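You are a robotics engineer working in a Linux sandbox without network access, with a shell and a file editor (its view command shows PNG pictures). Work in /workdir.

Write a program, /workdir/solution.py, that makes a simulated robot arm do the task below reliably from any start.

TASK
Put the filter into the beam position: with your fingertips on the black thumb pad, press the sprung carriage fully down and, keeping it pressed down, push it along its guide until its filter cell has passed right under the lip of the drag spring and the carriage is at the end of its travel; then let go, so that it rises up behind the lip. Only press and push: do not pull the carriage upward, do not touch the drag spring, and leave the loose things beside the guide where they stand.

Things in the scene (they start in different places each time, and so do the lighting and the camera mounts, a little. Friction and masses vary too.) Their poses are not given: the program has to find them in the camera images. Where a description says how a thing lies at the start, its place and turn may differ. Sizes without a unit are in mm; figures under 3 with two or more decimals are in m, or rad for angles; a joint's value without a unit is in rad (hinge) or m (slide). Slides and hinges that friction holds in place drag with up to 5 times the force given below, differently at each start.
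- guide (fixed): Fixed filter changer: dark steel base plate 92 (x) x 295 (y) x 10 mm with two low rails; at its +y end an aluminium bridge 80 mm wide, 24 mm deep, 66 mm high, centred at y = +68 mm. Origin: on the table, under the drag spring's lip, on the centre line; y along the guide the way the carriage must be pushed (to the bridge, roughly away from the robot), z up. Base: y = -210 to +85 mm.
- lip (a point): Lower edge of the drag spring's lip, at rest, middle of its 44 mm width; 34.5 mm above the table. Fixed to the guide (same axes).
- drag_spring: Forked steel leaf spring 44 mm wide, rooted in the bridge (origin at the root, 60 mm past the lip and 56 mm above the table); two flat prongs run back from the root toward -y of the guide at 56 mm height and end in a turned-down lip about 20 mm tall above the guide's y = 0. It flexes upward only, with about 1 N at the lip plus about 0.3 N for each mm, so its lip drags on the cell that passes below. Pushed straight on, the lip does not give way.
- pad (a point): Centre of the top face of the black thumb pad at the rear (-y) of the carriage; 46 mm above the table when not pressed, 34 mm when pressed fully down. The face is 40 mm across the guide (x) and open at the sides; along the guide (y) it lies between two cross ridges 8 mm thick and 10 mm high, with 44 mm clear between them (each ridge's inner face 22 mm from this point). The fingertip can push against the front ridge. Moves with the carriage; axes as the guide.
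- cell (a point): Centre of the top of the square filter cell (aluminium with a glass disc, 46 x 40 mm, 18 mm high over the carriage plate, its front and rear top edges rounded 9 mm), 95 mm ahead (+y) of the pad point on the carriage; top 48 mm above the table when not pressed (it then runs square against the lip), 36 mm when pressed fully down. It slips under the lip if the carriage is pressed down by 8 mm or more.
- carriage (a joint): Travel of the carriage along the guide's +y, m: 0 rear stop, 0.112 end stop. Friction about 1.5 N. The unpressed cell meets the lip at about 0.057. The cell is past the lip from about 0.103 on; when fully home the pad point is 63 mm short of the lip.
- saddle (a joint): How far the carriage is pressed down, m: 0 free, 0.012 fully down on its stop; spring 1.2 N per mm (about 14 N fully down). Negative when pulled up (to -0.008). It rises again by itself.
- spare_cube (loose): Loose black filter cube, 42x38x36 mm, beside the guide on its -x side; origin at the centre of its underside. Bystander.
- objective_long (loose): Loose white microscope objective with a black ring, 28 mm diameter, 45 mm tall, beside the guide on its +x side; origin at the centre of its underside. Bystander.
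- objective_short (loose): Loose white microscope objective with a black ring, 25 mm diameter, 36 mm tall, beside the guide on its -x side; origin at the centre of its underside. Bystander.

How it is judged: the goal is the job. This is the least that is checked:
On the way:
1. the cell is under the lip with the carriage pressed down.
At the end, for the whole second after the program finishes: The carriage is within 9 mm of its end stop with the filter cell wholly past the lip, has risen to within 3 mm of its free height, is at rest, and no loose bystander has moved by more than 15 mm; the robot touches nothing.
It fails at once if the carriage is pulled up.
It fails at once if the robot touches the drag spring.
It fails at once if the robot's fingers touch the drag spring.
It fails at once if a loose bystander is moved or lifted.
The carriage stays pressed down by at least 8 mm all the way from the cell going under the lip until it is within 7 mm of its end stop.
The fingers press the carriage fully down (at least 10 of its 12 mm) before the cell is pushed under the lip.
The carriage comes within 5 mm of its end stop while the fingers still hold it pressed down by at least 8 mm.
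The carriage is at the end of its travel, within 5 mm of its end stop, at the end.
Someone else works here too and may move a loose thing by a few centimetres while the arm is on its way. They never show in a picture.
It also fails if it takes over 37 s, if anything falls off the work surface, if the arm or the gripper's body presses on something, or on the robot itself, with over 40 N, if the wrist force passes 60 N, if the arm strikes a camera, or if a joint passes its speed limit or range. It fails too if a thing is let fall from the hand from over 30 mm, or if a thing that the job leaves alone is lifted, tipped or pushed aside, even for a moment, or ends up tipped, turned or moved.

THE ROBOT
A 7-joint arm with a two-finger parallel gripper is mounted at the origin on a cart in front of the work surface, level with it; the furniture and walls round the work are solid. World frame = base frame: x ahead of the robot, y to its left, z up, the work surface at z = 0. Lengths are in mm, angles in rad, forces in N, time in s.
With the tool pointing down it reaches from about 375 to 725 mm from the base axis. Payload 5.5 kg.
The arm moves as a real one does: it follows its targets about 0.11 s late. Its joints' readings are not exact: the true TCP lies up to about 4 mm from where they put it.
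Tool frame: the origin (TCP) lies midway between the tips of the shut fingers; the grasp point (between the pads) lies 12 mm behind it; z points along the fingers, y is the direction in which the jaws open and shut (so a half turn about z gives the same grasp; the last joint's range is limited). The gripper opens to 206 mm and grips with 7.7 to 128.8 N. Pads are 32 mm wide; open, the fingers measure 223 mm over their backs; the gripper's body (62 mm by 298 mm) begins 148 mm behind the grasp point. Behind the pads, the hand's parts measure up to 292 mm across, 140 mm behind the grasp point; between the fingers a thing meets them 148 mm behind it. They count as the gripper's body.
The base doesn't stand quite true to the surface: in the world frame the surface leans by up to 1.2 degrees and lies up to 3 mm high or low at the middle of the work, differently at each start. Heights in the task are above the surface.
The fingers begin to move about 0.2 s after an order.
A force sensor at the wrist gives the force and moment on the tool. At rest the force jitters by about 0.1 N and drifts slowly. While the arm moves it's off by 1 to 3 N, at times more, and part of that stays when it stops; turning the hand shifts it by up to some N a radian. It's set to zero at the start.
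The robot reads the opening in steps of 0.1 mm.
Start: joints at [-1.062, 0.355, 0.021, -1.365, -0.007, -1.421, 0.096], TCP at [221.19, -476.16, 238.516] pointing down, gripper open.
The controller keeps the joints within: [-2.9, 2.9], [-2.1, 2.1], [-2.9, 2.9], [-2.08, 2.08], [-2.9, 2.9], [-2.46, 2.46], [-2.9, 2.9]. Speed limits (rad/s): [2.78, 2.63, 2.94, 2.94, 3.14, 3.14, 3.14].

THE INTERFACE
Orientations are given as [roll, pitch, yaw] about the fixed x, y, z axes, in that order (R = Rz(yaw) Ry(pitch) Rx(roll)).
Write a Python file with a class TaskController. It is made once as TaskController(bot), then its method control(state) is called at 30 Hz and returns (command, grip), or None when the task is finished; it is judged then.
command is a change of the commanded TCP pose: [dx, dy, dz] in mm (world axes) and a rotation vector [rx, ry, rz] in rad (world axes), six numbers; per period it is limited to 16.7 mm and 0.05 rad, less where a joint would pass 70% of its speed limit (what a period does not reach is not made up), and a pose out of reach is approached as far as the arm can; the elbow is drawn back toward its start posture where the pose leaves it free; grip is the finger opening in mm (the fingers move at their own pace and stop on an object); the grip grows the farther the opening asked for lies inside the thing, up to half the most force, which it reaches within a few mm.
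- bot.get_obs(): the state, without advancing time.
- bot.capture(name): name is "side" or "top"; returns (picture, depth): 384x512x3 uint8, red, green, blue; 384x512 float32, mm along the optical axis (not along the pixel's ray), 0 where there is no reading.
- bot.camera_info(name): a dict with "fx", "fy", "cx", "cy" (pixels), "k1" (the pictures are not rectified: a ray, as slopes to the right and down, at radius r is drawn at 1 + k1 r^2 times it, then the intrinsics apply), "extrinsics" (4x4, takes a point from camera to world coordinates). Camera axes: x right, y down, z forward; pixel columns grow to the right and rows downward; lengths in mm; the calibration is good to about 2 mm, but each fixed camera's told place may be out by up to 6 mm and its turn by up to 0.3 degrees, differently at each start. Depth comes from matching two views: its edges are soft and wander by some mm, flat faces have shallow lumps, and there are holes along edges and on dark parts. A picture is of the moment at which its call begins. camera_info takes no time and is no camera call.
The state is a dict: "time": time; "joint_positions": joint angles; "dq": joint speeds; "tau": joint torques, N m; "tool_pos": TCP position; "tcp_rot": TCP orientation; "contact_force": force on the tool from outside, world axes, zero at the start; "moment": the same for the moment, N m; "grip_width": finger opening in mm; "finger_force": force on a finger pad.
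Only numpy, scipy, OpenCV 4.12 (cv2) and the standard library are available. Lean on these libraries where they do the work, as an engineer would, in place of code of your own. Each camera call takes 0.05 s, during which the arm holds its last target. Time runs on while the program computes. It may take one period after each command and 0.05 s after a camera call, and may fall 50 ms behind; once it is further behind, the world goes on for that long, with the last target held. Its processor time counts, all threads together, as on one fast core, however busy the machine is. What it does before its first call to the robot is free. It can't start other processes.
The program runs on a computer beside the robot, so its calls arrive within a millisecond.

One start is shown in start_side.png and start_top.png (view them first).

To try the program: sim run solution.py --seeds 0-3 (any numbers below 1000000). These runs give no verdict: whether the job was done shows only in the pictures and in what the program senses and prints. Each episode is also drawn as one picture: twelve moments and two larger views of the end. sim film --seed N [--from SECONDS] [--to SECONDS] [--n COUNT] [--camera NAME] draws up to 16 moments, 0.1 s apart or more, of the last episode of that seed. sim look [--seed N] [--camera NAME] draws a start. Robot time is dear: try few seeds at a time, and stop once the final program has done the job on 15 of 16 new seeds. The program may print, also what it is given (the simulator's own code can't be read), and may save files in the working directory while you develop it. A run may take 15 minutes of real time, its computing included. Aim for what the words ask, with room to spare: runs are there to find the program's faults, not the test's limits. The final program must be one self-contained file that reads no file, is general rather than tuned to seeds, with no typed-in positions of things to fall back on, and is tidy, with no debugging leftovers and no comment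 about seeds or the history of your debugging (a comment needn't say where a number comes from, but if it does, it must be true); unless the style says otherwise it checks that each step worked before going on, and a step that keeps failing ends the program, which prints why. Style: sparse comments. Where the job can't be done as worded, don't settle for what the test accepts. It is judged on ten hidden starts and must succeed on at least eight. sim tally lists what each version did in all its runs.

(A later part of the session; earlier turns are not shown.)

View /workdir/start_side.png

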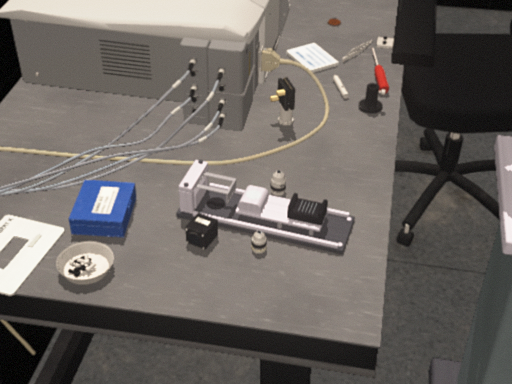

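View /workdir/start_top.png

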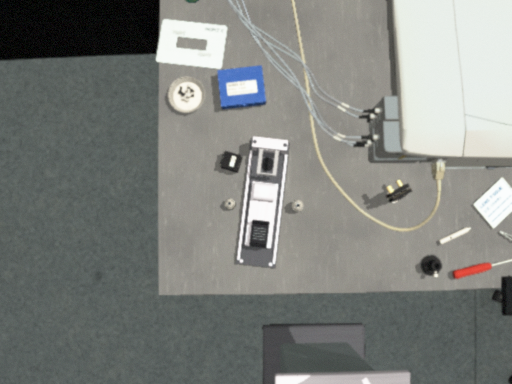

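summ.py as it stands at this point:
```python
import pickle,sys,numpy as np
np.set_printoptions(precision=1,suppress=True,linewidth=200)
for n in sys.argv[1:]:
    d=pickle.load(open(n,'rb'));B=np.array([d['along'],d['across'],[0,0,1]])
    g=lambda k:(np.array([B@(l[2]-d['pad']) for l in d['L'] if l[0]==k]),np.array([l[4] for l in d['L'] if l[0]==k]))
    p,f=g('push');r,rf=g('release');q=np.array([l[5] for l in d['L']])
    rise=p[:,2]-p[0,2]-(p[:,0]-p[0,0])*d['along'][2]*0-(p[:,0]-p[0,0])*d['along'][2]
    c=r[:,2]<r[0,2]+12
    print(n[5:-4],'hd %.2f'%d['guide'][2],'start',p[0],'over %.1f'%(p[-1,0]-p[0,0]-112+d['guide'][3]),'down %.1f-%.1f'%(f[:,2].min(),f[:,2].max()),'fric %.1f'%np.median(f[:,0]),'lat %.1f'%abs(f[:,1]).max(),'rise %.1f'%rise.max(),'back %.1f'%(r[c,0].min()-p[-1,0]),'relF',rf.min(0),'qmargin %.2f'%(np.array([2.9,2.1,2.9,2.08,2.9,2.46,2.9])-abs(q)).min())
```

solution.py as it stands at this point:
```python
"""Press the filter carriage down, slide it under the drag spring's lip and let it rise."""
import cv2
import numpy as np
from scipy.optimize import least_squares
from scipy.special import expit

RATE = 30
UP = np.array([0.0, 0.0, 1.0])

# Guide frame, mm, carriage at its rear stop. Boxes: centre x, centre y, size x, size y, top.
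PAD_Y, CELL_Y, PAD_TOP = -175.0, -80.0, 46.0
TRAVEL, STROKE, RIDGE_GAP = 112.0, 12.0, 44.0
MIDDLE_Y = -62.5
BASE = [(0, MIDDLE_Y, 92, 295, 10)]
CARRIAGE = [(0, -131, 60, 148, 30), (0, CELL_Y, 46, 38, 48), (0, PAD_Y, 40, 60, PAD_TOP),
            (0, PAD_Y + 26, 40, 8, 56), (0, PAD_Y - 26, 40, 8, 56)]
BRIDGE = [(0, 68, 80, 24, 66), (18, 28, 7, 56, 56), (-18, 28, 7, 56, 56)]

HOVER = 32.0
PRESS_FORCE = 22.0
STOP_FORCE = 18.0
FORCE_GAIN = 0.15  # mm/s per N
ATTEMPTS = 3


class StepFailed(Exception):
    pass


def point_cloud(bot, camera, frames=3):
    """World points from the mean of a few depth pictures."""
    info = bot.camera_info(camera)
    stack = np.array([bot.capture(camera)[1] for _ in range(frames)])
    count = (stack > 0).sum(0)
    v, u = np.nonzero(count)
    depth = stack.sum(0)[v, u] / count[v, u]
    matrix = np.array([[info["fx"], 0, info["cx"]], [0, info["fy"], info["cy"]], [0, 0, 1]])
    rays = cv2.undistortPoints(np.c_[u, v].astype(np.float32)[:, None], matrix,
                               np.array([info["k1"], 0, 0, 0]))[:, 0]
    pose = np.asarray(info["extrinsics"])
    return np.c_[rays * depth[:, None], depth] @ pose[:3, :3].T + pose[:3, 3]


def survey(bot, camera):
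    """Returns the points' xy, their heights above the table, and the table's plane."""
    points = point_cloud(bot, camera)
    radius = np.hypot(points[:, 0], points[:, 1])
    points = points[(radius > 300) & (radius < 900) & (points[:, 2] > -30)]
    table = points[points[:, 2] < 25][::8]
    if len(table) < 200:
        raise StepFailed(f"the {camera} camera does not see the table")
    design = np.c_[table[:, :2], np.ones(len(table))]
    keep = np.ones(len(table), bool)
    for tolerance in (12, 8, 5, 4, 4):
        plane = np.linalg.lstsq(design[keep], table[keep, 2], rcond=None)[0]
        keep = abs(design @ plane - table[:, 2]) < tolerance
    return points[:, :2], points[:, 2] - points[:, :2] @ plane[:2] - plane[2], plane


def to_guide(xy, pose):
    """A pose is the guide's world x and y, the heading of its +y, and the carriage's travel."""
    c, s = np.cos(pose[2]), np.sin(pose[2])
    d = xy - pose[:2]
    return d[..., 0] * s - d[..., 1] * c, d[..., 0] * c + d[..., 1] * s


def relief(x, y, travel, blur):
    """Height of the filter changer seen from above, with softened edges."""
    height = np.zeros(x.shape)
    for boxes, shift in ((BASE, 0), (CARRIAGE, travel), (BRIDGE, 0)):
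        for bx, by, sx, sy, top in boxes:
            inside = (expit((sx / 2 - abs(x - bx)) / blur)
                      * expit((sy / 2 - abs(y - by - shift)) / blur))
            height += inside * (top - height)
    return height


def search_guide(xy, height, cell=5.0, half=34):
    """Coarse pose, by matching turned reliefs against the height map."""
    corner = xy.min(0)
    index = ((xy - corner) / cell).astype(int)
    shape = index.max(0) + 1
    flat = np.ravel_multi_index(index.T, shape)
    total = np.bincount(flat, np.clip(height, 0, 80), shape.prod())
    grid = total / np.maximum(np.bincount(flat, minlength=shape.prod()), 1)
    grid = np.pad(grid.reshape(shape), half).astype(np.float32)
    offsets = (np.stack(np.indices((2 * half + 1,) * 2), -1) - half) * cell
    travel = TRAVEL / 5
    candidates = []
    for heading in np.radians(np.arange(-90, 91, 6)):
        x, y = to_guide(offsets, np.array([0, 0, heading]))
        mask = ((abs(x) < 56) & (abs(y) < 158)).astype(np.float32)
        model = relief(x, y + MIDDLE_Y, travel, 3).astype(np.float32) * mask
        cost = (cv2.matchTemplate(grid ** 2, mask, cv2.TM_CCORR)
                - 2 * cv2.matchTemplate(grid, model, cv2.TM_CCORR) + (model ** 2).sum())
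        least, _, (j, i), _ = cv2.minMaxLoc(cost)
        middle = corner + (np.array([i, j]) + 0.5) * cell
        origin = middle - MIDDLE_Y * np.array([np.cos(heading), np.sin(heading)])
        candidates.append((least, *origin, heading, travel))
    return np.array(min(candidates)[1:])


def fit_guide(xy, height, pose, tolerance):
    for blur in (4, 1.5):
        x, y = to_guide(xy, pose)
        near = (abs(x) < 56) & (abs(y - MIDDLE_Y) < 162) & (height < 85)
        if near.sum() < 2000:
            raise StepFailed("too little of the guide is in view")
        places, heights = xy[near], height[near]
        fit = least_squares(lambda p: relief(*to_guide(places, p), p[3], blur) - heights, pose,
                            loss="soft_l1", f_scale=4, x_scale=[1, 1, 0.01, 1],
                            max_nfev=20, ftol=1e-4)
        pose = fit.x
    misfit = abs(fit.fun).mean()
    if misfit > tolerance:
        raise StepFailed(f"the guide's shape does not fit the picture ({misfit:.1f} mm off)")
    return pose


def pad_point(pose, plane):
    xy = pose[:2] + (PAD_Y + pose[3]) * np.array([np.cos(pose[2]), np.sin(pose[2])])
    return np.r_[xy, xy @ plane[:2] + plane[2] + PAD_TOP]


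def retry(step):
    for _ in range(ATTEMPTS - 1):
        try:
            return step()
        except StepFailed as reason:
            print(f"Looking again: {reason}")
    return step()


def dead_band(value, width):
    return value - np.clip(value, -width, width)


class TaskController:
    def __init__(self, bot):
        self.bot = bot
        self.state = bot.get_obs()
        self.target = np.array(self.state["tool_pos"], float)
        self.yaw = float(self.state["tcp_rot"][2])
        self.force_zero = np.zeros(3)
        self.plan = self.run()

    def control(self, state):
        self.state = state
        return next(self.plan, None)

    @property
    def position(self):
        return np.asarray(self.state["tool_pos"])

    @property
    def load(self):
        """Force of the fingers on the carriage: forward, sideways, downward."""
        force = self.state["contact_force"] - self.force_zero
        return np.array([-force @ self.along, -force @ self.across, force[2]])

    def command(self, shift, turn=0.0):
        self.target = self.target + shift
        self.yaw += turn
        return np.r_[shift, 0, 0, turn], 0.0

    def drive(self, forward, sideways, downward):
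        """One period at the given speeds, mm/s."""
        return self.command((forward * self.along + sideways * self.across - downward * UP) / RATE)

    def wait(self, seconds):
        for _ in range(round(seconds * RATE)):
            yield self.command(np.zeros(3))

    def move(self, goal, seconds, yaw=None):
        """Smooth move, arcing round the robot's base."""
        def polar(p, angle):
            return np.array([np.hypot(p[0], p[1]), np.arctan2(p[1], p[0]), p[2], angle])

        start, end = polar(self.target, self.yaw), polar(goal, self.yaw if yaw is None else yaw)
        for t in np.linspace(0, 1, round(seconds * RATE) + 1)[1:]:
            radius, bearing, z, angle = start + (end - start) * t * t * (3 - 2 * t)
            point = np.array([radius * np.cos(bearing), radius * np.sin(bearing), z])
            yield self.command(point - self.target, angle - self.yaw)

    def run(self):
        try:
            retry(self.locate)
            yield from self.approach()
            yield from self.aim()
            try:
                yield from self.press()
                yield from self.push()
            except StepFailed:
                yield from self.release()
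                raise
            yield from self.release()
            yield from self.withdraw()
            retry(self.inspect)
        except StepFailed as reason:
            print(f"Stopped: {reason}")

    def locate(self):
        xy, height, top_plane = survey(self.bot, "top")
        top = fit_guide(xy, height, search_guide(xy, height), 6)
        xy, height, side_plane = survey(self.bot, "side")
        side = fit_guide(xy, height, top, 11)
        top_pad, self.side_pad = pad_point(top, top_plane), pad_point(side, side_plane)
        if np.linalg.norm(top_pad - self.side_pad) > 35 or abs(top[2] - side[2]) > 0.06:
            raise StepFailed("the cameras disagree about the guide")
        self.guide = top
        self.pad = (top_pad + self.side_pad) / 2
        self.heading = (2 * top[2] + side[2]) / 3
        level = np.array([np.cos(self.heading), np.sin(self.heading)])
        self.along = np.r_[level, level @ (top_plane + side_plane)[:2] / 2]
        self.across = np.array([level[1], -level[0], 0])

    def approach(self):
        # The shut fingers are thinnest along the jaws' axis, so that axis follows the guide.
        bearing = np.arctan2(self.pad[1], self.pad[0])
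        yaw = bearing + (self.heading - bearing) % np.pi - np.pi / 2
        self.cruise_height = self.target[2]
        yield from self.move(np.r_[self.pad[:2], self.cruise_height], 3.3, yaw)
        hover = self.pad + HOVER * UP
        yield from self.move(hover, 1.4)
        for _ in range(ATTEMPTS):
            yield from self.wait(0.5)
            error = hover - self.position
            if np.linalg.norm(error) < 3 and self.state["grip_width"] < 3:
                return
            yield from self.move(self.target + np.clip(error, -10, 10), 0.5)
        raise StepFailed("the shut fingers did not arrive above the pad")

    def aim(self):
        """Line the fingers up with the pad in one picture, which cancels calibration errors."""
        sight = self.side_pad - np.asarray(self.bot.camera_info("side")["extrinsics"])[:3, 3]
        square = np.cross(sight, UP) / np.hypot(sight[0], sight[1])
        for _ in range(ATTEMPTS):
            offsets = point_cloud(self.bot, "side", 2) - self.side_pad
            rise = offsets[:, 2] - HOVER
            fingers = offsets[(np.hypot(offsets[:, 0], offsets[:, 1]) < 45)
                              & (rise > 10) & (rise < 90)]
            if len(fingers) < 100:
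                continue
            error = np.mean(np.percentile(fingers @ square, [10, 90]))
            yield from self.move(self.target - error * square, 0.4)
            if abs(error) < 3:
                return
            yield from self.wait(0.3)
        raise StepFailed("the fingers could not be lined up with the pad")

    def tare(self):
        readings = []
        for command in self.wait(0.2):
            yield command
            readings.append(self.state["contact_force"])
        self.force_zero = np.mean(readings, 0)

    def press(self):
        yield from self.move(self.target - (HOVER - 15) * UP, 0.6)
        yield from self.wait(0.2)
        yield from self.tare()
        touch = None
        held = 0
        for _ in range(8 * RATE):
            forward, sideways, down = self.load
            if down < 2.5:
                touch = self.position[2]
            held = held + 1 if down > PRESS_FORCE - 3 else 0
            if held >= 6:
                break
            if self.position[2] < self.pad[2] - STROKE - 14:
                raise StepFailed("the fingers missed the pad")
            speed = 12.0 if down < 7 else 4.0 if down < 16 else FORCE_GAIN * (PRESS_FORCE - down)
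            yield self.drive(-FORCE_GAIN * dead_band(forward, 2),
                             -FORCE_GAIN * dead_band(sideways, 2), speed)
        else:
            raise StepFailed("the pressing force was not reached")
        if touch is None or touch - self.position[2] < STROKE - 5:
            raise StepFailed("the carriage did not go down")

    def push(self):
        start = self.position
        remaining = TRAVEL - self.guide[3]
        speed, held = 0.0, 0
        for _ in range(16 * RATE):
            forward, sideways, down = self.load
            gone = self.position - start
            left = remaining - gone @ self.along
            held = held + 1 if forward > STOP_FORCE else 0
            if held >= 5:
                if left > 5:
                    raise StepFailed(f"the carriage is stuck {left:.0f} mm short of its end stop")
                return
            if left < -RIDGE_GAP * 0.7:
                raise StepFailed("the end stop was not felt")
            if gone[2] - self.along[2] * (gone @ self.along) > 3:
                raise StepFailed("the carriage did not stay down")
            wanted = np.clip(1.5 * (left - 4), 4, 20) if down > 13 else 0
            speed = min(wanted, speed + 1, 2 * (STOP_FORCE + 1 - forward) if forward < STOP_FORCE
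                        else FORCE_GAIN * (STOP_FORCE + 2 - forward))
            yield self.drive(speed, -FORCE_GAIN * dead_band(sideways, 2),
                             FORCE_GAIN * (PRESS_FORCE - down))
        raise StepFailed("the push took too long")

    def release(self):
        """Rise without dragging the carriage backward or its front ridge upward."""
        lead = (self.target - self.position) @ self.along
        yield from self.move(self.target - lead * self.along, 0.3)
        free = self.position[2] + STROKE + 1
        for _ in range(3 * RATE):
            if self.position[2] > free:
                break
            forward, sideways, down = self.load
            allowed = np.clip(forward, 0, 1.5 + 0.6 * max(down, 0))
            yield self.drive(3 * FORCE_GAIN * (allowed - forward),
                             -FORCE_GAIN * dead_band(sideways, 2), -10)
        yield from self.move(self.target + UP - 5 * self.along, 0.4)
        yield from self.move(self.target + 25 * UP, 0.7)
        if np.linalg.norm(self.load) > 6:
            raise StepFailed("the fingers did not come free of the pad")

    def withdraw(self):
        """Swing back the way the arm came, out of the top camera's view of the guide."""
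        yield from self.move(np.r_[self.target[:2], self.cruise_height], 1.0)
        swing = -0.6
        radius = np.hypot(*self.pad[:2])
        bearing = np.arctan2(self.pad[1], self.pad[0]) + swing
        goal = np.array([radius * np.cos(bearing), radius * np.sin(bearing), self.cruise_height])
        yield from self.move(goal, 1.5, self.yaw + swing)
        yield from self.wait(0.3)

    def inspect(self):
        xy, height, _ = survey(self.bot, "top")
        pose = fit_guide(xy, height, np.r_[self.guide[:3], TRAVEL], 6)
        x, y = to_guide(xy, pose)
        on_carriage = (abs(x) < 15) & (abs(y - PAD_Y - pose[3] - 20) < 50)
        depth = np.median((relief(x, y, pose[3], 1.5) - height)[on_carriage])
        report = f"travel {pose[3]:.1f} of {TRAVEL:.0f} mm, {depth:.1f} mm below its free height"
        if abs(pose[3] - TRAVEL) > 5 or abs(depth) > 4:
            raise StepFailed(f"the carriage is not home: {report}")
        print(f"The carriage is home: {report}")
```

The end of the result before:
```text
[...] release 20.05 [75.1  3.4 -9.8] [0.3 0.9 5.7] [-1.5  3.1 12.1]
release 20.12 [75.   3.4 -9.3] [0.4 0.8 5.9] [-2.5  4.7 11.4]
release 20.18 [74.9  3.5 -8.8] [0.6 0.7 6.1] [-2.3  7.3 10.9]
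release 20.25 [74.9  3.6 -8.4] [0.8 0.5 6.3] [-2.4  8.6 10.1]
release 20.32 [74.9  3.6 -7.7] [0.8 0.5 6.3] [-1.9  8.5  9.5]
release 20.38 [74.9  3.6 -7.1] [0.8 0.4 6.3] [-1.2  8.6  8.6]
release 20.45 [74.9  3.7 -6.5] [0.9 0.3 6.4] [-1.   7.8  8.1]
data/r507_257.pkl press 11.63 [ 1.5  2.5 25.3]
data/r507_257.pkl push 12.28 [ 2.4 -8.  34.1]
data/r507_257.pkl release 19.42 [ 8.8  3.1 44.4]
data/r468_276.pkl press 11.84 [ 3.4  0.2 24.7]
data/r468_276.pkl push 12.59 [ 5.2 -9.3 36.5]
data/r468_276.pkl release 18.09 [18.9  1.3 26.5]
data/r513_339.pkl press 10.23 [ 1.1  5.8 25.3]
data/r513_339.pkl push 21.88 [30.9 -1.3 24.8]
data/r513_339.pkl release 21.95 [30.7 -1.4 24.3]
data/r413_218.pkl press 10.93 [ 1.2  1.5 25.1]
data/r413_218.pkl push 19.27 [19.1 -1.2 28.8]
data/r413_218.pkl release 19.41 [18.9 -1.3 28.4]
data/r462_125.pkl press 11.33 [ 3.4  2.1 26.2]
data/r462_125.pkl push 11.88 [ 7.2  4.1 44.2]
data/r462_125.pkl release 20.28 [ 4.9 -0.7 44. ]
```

```bash
cd /workdir; python3 - <<'E'
s=open('solution.py').read()
def rep(a,b):
    global s
    assert a in s,a
    s=s.replace(a,b)
rep("STOP_FORCE = 18.0","STOP_FORCE = 16.0")
a=s.index("            wanted = np.clip");b=s.index('        raise StepFailed("the push took')
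s=s[:a]+'''            # Slow at both ends: the joints stick at first, and the end stop is hard.
            cruise = np.clip(min(3 * (gone @ self.along), 1.5 * (left - 4)), 4, 20)
            if forward > STOP_FORCE:
                cruise = FORCE_GAIN * (STOP_FORCE + 2 - forward)
            elif down < 12:
                cruise = 0.0
            speed = min(cruise, speed + 0.7)
            excess = down - PRESS_FORCE
            yield self.drive(speed, -FORCE_GAIN * dead_band(sideways, 2),
                             -FORCE_GAIN * (excess + 1.5 * dead_band(excess, 4)))
'''+s[b:]
a=s.index("        lead = (self");b=s.index("        yield from self.move(self.target + UP - 5")
s=s[:a]+'''        lead = (self.target - self.position) @ self.along
        free = self.position[2] + STROKE + 1
        for tick in range(3 * RATE):
            if self.position[2] > free:
                break
            forward, sideways, down = self.load
            allowed = np.clip(forward, 0, 1.5 + 0.6 * max(down, 0))
            speed = -2 * lead if tick < RATE / 2 else 3 * FORCE_GAIN * (allowed - forward)
            yield self.drive(speed, -FORCE_GAIN * dead_band(sideways, 2), -10)
'''+s[b:]
open('solution.py','w').write(s)
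E
rm data/r*; cat solution.py wrap.txt > dev.py; sim run dev.py --seeds 2,3,6,7 | grep -v drawn; python3 summ.py data/r*
```

```text
seed 2: ran (27.6 s, 0.47 s of it while the program computed)
  peaks (forces smoothed over 0.04 s; joint_speed as a share of its limit): {'wrist_N': 33.3, 'joint_speed': 0.2}
  printed:
    The carriage is home: travel 111.6 of 112 mm, -1.5 mm below its free height
    data/r507_257.pkl [ 6.43357830e+02  2.10391364e+02 -3.25332231e-01  2.96065862e+01] [507.43382894 257.32357184  43.2281516 ]
seed 3: ran (27.93 s, 0.73 s of it while the program computed)
  peaks (forces smoothed over 0.04 s; joint_speed as a share of its limit): {'wrist_N': 37.57, 'joint_speed': 0.23}
  printed:
    The carriage is home: travel 113.5 of 112 mm, 0.3 mm below its free height
    data/r462_125.pkl [6.26892267e+02 1.69235390e+02 2.71139543e-01 4.46057909e+00] [462.23972047 125.27346548  43.21228694]
seed 6: ran (26.94 s, 0.78 s of it while the program computed)
  peaks (forces smoothed over 0.04 s; joint_speed as a share of its limit): {'wrist_N': 34.08, 'joint_speed': 0.2}
  printed:
    The carriage is home: travel 112.8 of 112 mm, -0.5 mm below its free height
    data/r502_244.pkl [ 6.17332593e+02  1.99071200e+02 -3.57309928e-01  5.17351829e+01] [502.16027205 244.77854775  51.34061768]
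seed 7: ran (28.52 s, 0.85 s of it while the program computed)
  peaks (forces smoothed over 0.04 s; joint_speed as a share of its limit): {'wrist_N': 33.1, 'joint_speed': 0.2}
  printed:
    The carriage is home: travel 112.3 of 112 mm, 0.1 mm below its free height
    data/r481_256.pkl [ 6.28643450e+02  1.93526270e+02 -4.00444710e-01  1.47469809e+01] [481.707356   256.47866003  50.04681264]
4 run
r462_125 hd 0.27 start [ -2.    0.1 -15.8] over 0.2 down 17.4-36.6 fric 7.6 lat 15.6 rise 0.2 back -1.3 relF [-7.2 -3.2 -1.1] qmargin 0.26
r481_256 hd -0.40 start [ -3.5   2.2 -16.6] over -0.3 down 16.6-32.9 fric 7.4 lat 7.8 rise 0.1 back -1.4 relF [-2. -3. -1.] qmargin 0.43
r502_244 hd -0.36 start [ -2.4   1.6 -16.2] over 2.5 down 16.1-33.8 fric 6.2 lat 8.8 rise 0.0 back -1.4 relF [-3.8 -2.  -0.8] qmargin 0.47
r507_257 hd -0.33 start [ -7.9   4.1 -11.4] over -0.9 down 16.3-33.5 fric 2.7 lat 9.0 rise 0.1 back -1.6 relF [-2.6 -3.  -0.9] qmargin 0.49
```

```bash
cd /workdir; python3 - <<'E'
s=open('solution.py').read()
def rep(a,b):
    global s
    assert a in s,a
    s=s.replace(a,b)
rep("import cv2\n","from itertools import product\n\nimport cv2\n")
rep("    travel = TRAVEL / 5\n","")
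rep("for heading in np.radians(np.arange(-90, 91, 6)):","for heading, travel in product(np.radians(np.arange(-90, 91, 6)), (12, 42)):")
rep("(18, 28, 7, 56, 56), (-18, 28, 7, 56, 56)]","(18, 28, 7, 56, 56), (-18, 28, 7, 56, 56), (0, 0, 44, 3, 56)]")
rep('''            yield from self.move(self.target - error * square, 0.4)
            if abs(error) < 3:''','''            lead = (self.target - self.position) @ square
            yield from self.move(self.target - (error + lead) * square, 0.4)
            if abs(error) < 4:''')
rep("PAD_Y, CELL_Y, PAD_TOP","PAD_Y, CELL_Y, PAD_TOP")
open('solution.py','w').write(s)
import pickle,glob,cv2,numpy as np
o=[]
for n in sorted(glob.glob('data/r*')):
    p=pickle.load(open(n,'rb'))['pics'];o.append(cv2.resize(p['push'][150:280,200:380,::-1],None,fx=3.5,fy=3.5,interpolation=cv2.INTER_CUBIC))
cv2.imwrite('o.png',np.vstack([np.hstack(o[:2]),np.hstack(o[2:])]))
import solution as S
class B:
    def __init__(s,d):s.d=d;s.i=0
    def get_obs(s):return s.d['obs']
    def camera_info(s,n):return s.d[n+'_info']
    def capture(s,n):s.i+=1;return s.d[n][s.i%3]
for f in sorted(glob.glob('data/p*')):
    c=S.TaskController(B(pickle.load(open(f,'rb'))));c.locate();print(c.guide.round(2),c.pad.round(1))
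E
```

View /workdir/o.png

```text
[6.2746e+02 1.6938e+02 2.7000e-01 3.8600e+00] [462.  125.5  43.1]
[575.45 190.26  -0.69  39.05] [468.  276.9  47.1]
[ 6.4380e+02  2.1027e+02 -3.3000e-01  2.9150e+01] [507.3 257.   43.3]
[6.3881e+02 2.4948e+02 3.0000e-02 1.5040e+01] [479.9 237.9  44.5]
[5.8684e+02 2.2425e+02 3.0000e-02 7.1000e-01] [413.4 218.7  43.6]
[626.11 253.87  -0.65  29.69] [513.4 339.1  43.2]
```

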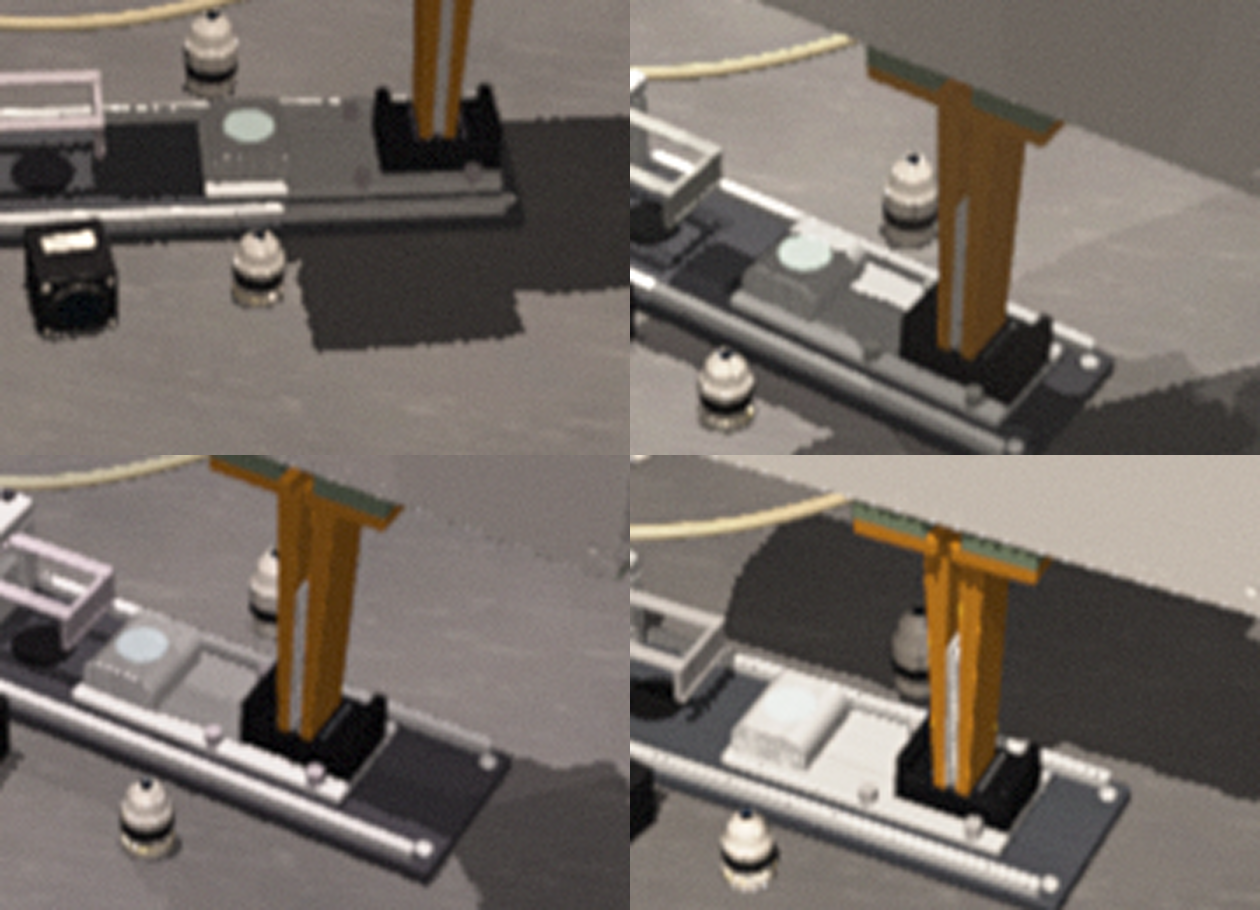

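```bash
cd /workdir; sim run solution.py --seeds 100-107
```

```text
seed 100: ran (24.54 s, 0.72 s of it while the program computed)
  peaks (forces smoothed over 0.04 s; joint_speed as a share of its limit): {'wrist_N': 31.96, 'joint_speed': 0.21}
  printed:
    The carriage is home: travel 113.4 of 112 mm, 0.2 mm below its free height
seed 101: ran (27.11 s, 0.53 s of it while the program computed)
  peaks (forces smoothed over 0.04 s; joint_speed as a share of its limit): {'wrist_N': 36.48, 'joint_speed': 0.19}
  printed:
    The carriage is home: travel 113.2 of 112 mm, 0.1 mm below its free height
seed 102: ran (26.83 s, 0.82 s of it while the program computed)
  peaks (forces smoothed over 0.04 s; joint_speed as a share of its limit): {'wrist_N': 32.33, 'joint_speed': 0.2}
  printed:
    The carriage is home: travel 111.7 of 112 mm, -0.2 mm below its free height
seed 103: ran (25.51 s, 0.66 s of it while the program computed)
  peaks (forces smoothed over 0.04 s; joint_speed as a share of its limit): {'wrist_N': 37.19, 'joint_speed': 0.21}
  printed:
    The carriage is home: travel 113.1 of 112 mm, -0.1 mm below its free height
seed 104: ran (25.75 s, 0.37 s of it while the program computed)
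  peaks (forces smoothed over 0.04 s; joint_speed as a share of its limit): {'wrist_N': 31.86, 'joint_speed': 0.21}
  printed:
    The carriage is home: travel 112.9 of 112 mm, 0.8 mm below its free height
seed 105: ran (26.89 s, 0.51 s of it while the program computed)
  peaks (forces smoothed over 0.04 s; joint_speed as a share of its limit): {'wrist_N': 34.68, 'joint_speed': 0.18}
  printed:
    The carriage is home: travel 112.5 of 112 mm, 0.5 mm below its free height
seed 106: ran (24.95 s, 0.47 s of it while the program computed)
  peaks (forces smoothed over 0.04 s; joint_speed as a share of its limit): {'wrist_N': 32.53, 'joint_speed': 0.19}
  printed:
    The carriage is home: travel 112.8 of 112 mm, -0.7 mm below its free height
seed 107: ran (26.95 s, 0.33 s of it while the program computed)
  peaks (forces smoothed over 0.04 s; joint_speed as a share of its limit): {'wrist_N': 35.6, 'joint_speed': 0.2}
  printed:
    The carriage is home: travel 113.1 of 112 mm, -0.2 mm below its free height
seed 100 drawn, picture: /workdir/pics/film_25_100.png
seed 101 drawn, picture: /workdir/pics/film_25_101.png
seed 102 drawn, picture: /workdir/pics/film_25_102.png
seed 103 drawn, picture: /workdir/pics/film_25_103.png
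seed 104 drawn, picture: /workdir/pics/film_25_104.png
seed 105 drawn, picture: /workdir/pics/film_25_105.png
seed 106 drawn, picture: /workdir/pics/film_25_106.png
seed 107 drawn, picture: /workdir/pics/film_25_107.png
8 run
```

```bash
cd /workdir; sim run solution.py --seeds 108-115 | grep -v drawn; python3 - <<'E'
import cv2,glob,numpy as np
o=[]
for s in range(100,116):
    im=cv2.imread(glob.glob(f'pics/film_*_{s}.png')[0])
    a=cv2.resize(im[0:225,0:300],(600,450),interpolation=cv2.INTER_CUBIC)[160:350,130:470];b=im[675:,600:][160:350,130:470]
    t=np.hstack([a,b]);cv2.putText(t,str(s),(3,18),0,.6,(0,255,255),2);o.append(t)
for k in (0,1):cv2.imwrite(f'end{k}.png',cv2.resize(np.vstack([np.hstack(o[i:i+2]) for i in range(8*k,8*k+8,2)]),None,fx=1.4,fy=1.4,interpolation=cv2.INTER_CUBIC))
E
```

View /workdir/end0.png

View /workdir/end1.png

```text
seed 108: ran (27.67 s, 0.72 s of it while the program computed)
  peaks (forces smoothed over 0.04 s; joint_speed as a share of its limit): {'wrist_N': 31.96, 'joint_speed': 0.2}
  printed:
    The carriage is home: travel 112.8 of 112 mm, 0.1 mm below its free height
seed 109: ran (26.04 s, 0.76 s of it while the program computed)
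  peaks (forces smoothed over 0.04 s; joint_speed as a share of its limit): {'wrist_N': 31.96, 'joint_speed': 0.22}
  printed:
    The carriage is home: travel 113.1 of 112 mm, -0.0 mm below its free height
seed 110: ran (27.47 s, 0.86 s of it while the program computed)
  peaks (forces smoothed over 0.04 s; joint_speed as a share of its limit): {'wrist_N': 35.27, 'joint_speed': 0.19}
  printed:
    The carriage is home: travel 112.3 of 112 mm, -0.2 mm below its free height
seed 111: ran (25.77 s, 0.65 s of it while the program computed)
  peaks (forces smoothed over 0.04 s; joint_speed as a share of its limit): {'wrist_N': 36.45, 'joint_speed': 0.22}
  printed:
    The carriage is home: travel 113.5 of 112 mm, -1.2 mm below its free height
seed 112: ran (27.74 s, 0.39 s of it while the program computed)
  peaks (forces smoothed over 0.04 s; joint_speed as a share of its limit): {'wrist_N': 31.44, 'joint_speed': 0.23}
  printed:
    The carriage is home: travel 111.4 of 112 mm, -0.1 mm below its free height
seed 113: ran (27.04 s, 0.56 s of it while the program computed)
  peaks (forces smoothed over 0.04 s; joint_speed as a share of its limit): {'wrist_N': 36.14, 'joint_speed': 0.23}
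  printed:
    The carriage is home: travel 111.6 of 112 mm, 0.5 mm below its free height
seed 114: ran (25.56 s, 0.41 s of it while the program computed)
  peaks (forces smoothed over 0.04 s; joint_speed as a share of its limit): {'wrist_N': 37.52, 'joint_speed': 0.23}
  printed:
    The carriage is home: travel 112.3 of 112 mm, -0.5 mm below its free height
seed 115: ran (27.04 s, 0.42 s of it while the program computed)
  peaks (forces smoothed over 0.04 s; joint_speed as a share of its limit): {'wrist_N': 36.51, 'joint_speed': 0.22}
  printed:
    The carriage is home: travel 113.5 of 112 mm, -0.2 mm below its free height
8 run
```

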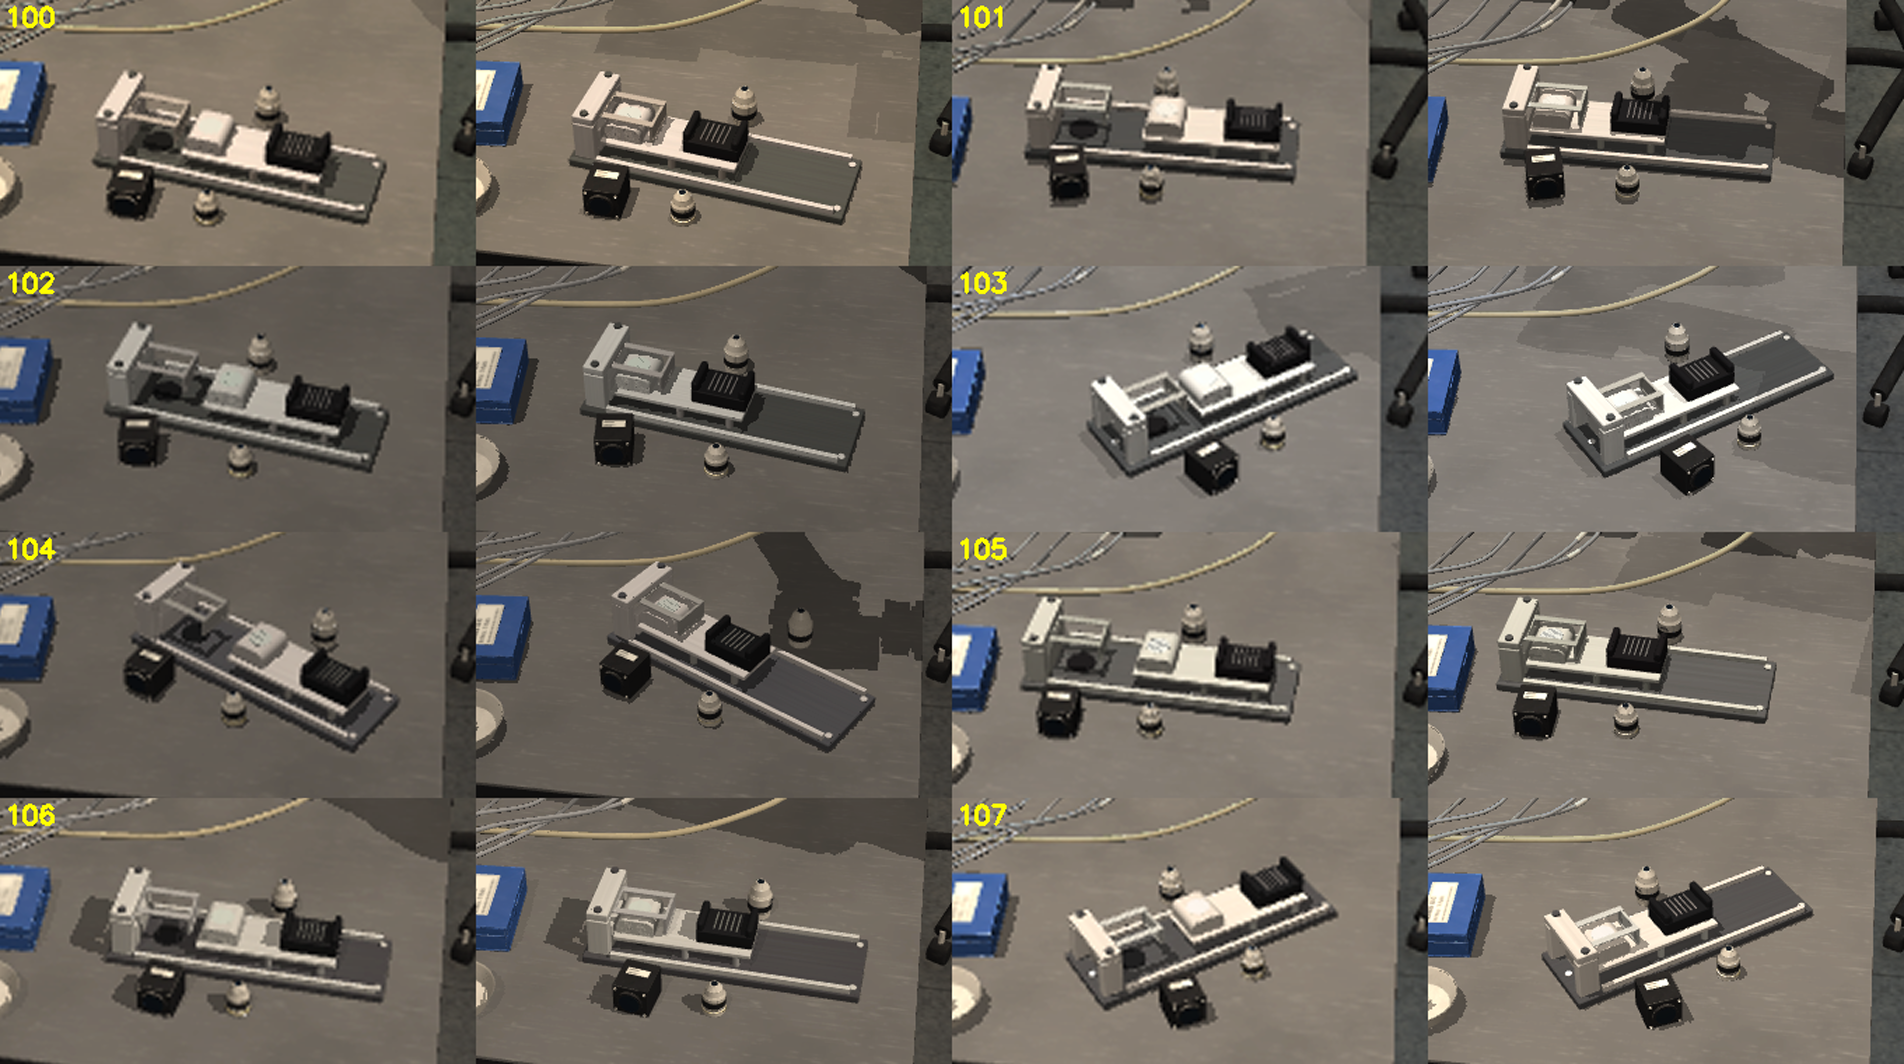

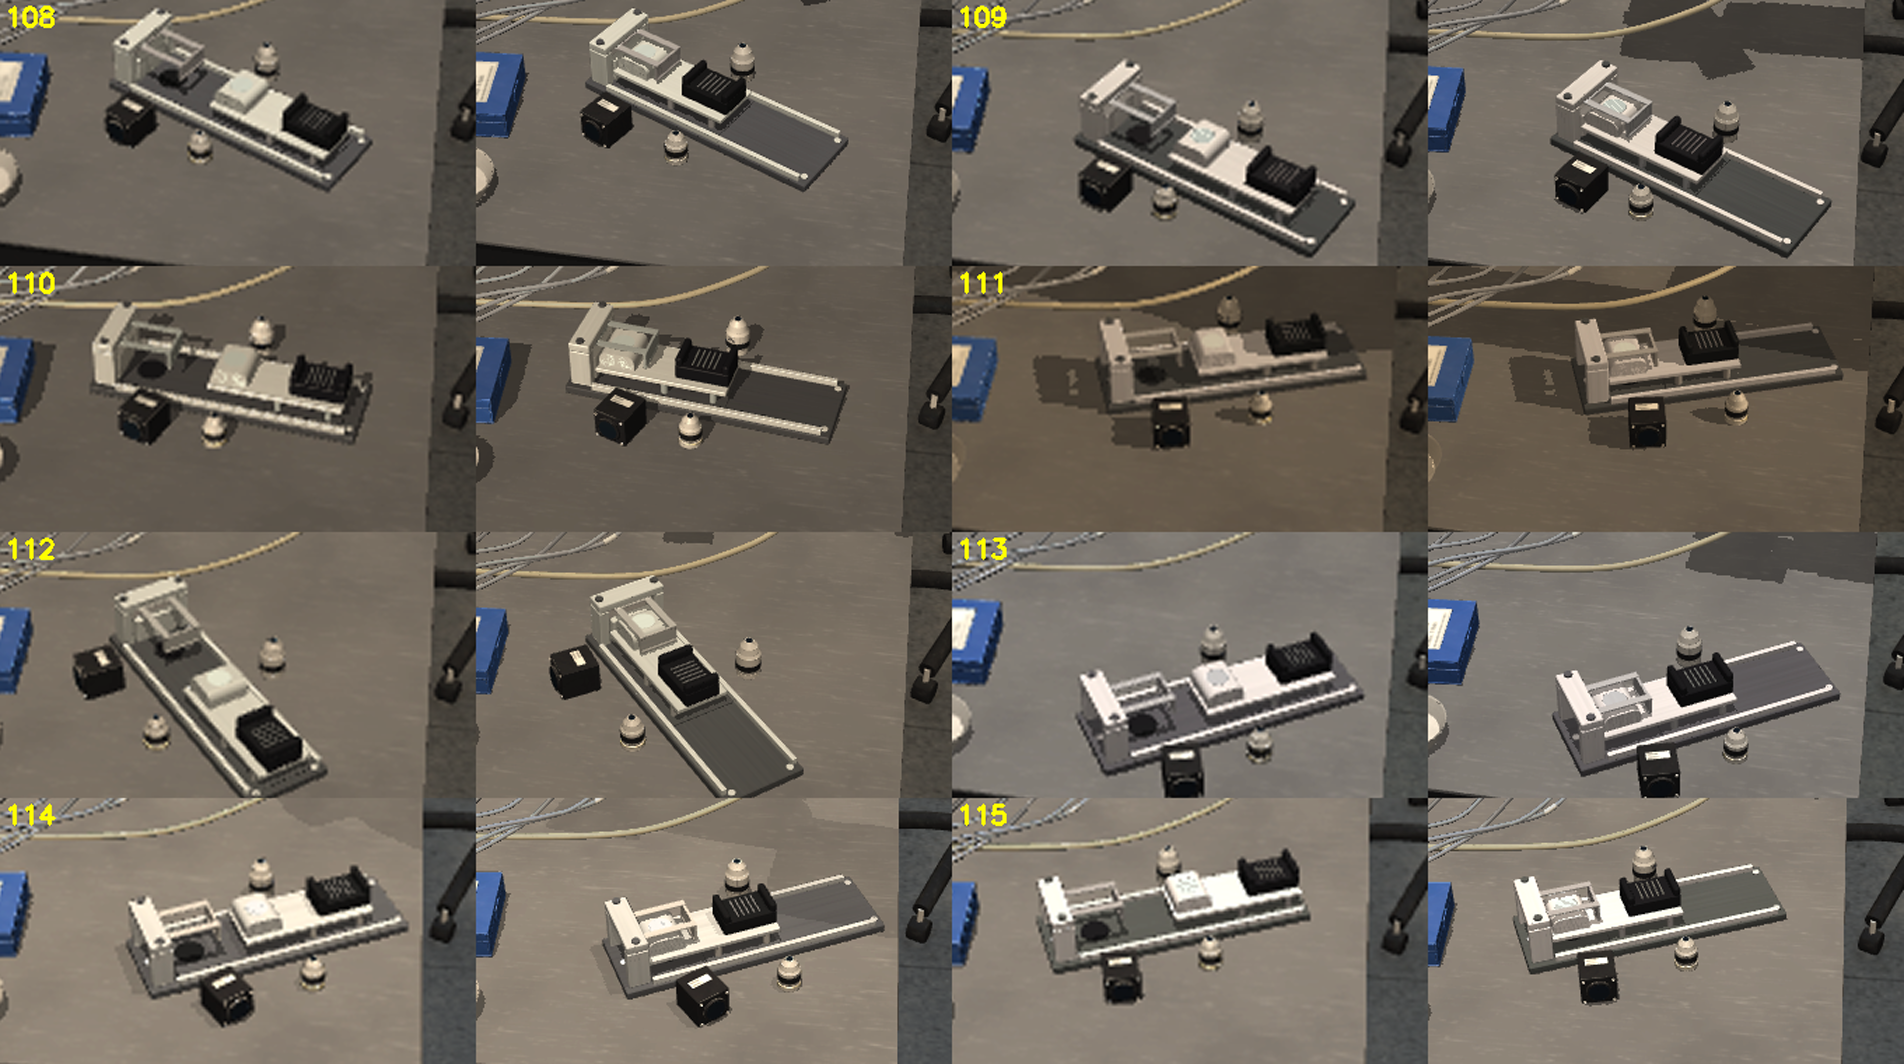

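```bash
cd /workdir; sim film --seed 115 --from 17 --to 23 --n 6 --camera side; sim tally; mkdir -p dev; mv probe*.py viz*.py perc.py dev.py dev_slip.py wrap.txt show.py summ.py data o.png top.png side.png end?.png dev/; rm -rf __pycache__; cp $(ls -t pics/*|head -1) dev/last.png; awk 'length>100' solution.py; ls
```

View /workdir/dev/last.png

```text
picture: /workdir/pics/part_0_115.png
version 1, probe.py: 6 runs, on seeds 0-5; peak wrist force 0 N, highest fall 0 mm, largest shift of a thing to be left alone 0 mm
version 2, probe2.py: 1 runs, on seeds 1; peak wrist force 33 N, highest fall 0 mm, largest shift of a thing to be left alone 0 mm
version 3, dev.py: 1 runs, on seeds 1; peak wrist force 34 N, highest fall 0 mm, largest shift of a thing to be left alone 0 mm
version 4, dev.py: 4 runs, on seeds 0,2-3,5; peak wrist force 44 N, highest fall 0 mm, largest shift of a thing to be left alone 0 mm
version 5, dev_slip.py: 1 runs, on seeds 4; peak wrist force 39 N, highest fall 0 mm, largest shift of a thing to be left alone 0 mm
version 6, dev.py: 4 runs, on seeds 2-3,6-7; peak wrist force 38 N, highest fall 0 mm, largest shift of a thing to be left alone 0 mm
version 7, solution.py as it stands: 16 runs, on seeds 100-115; peak wrist force 38 N, highest fall 0 mm, largest shift of a thing to be left alone 0 mm
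dev
pics
solution.py
start_side.png
start_top.png
```

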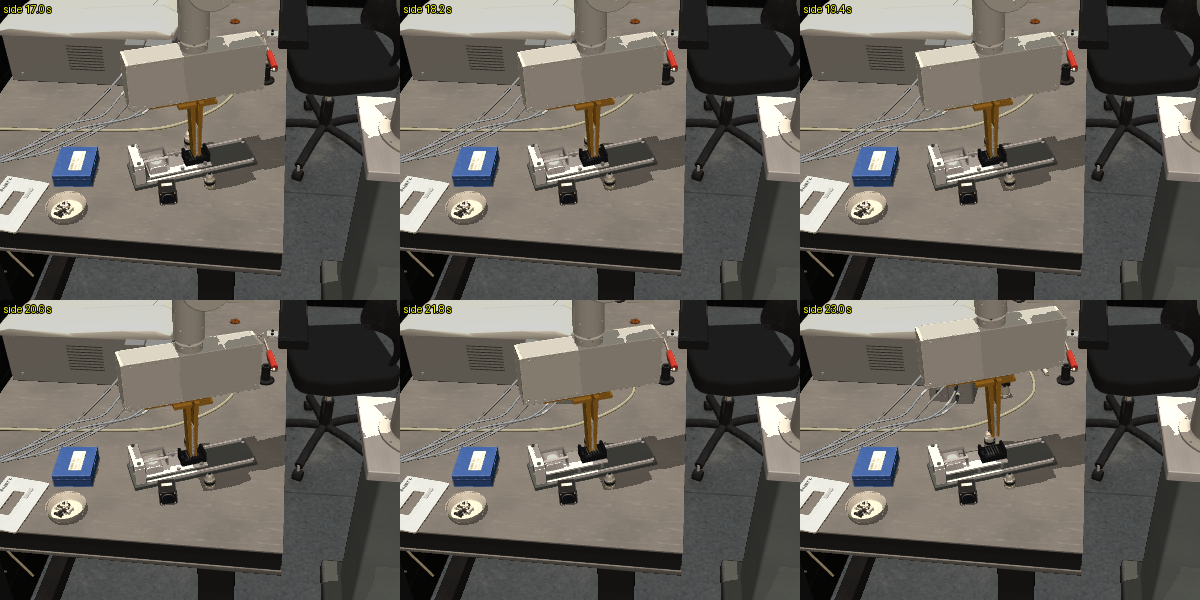

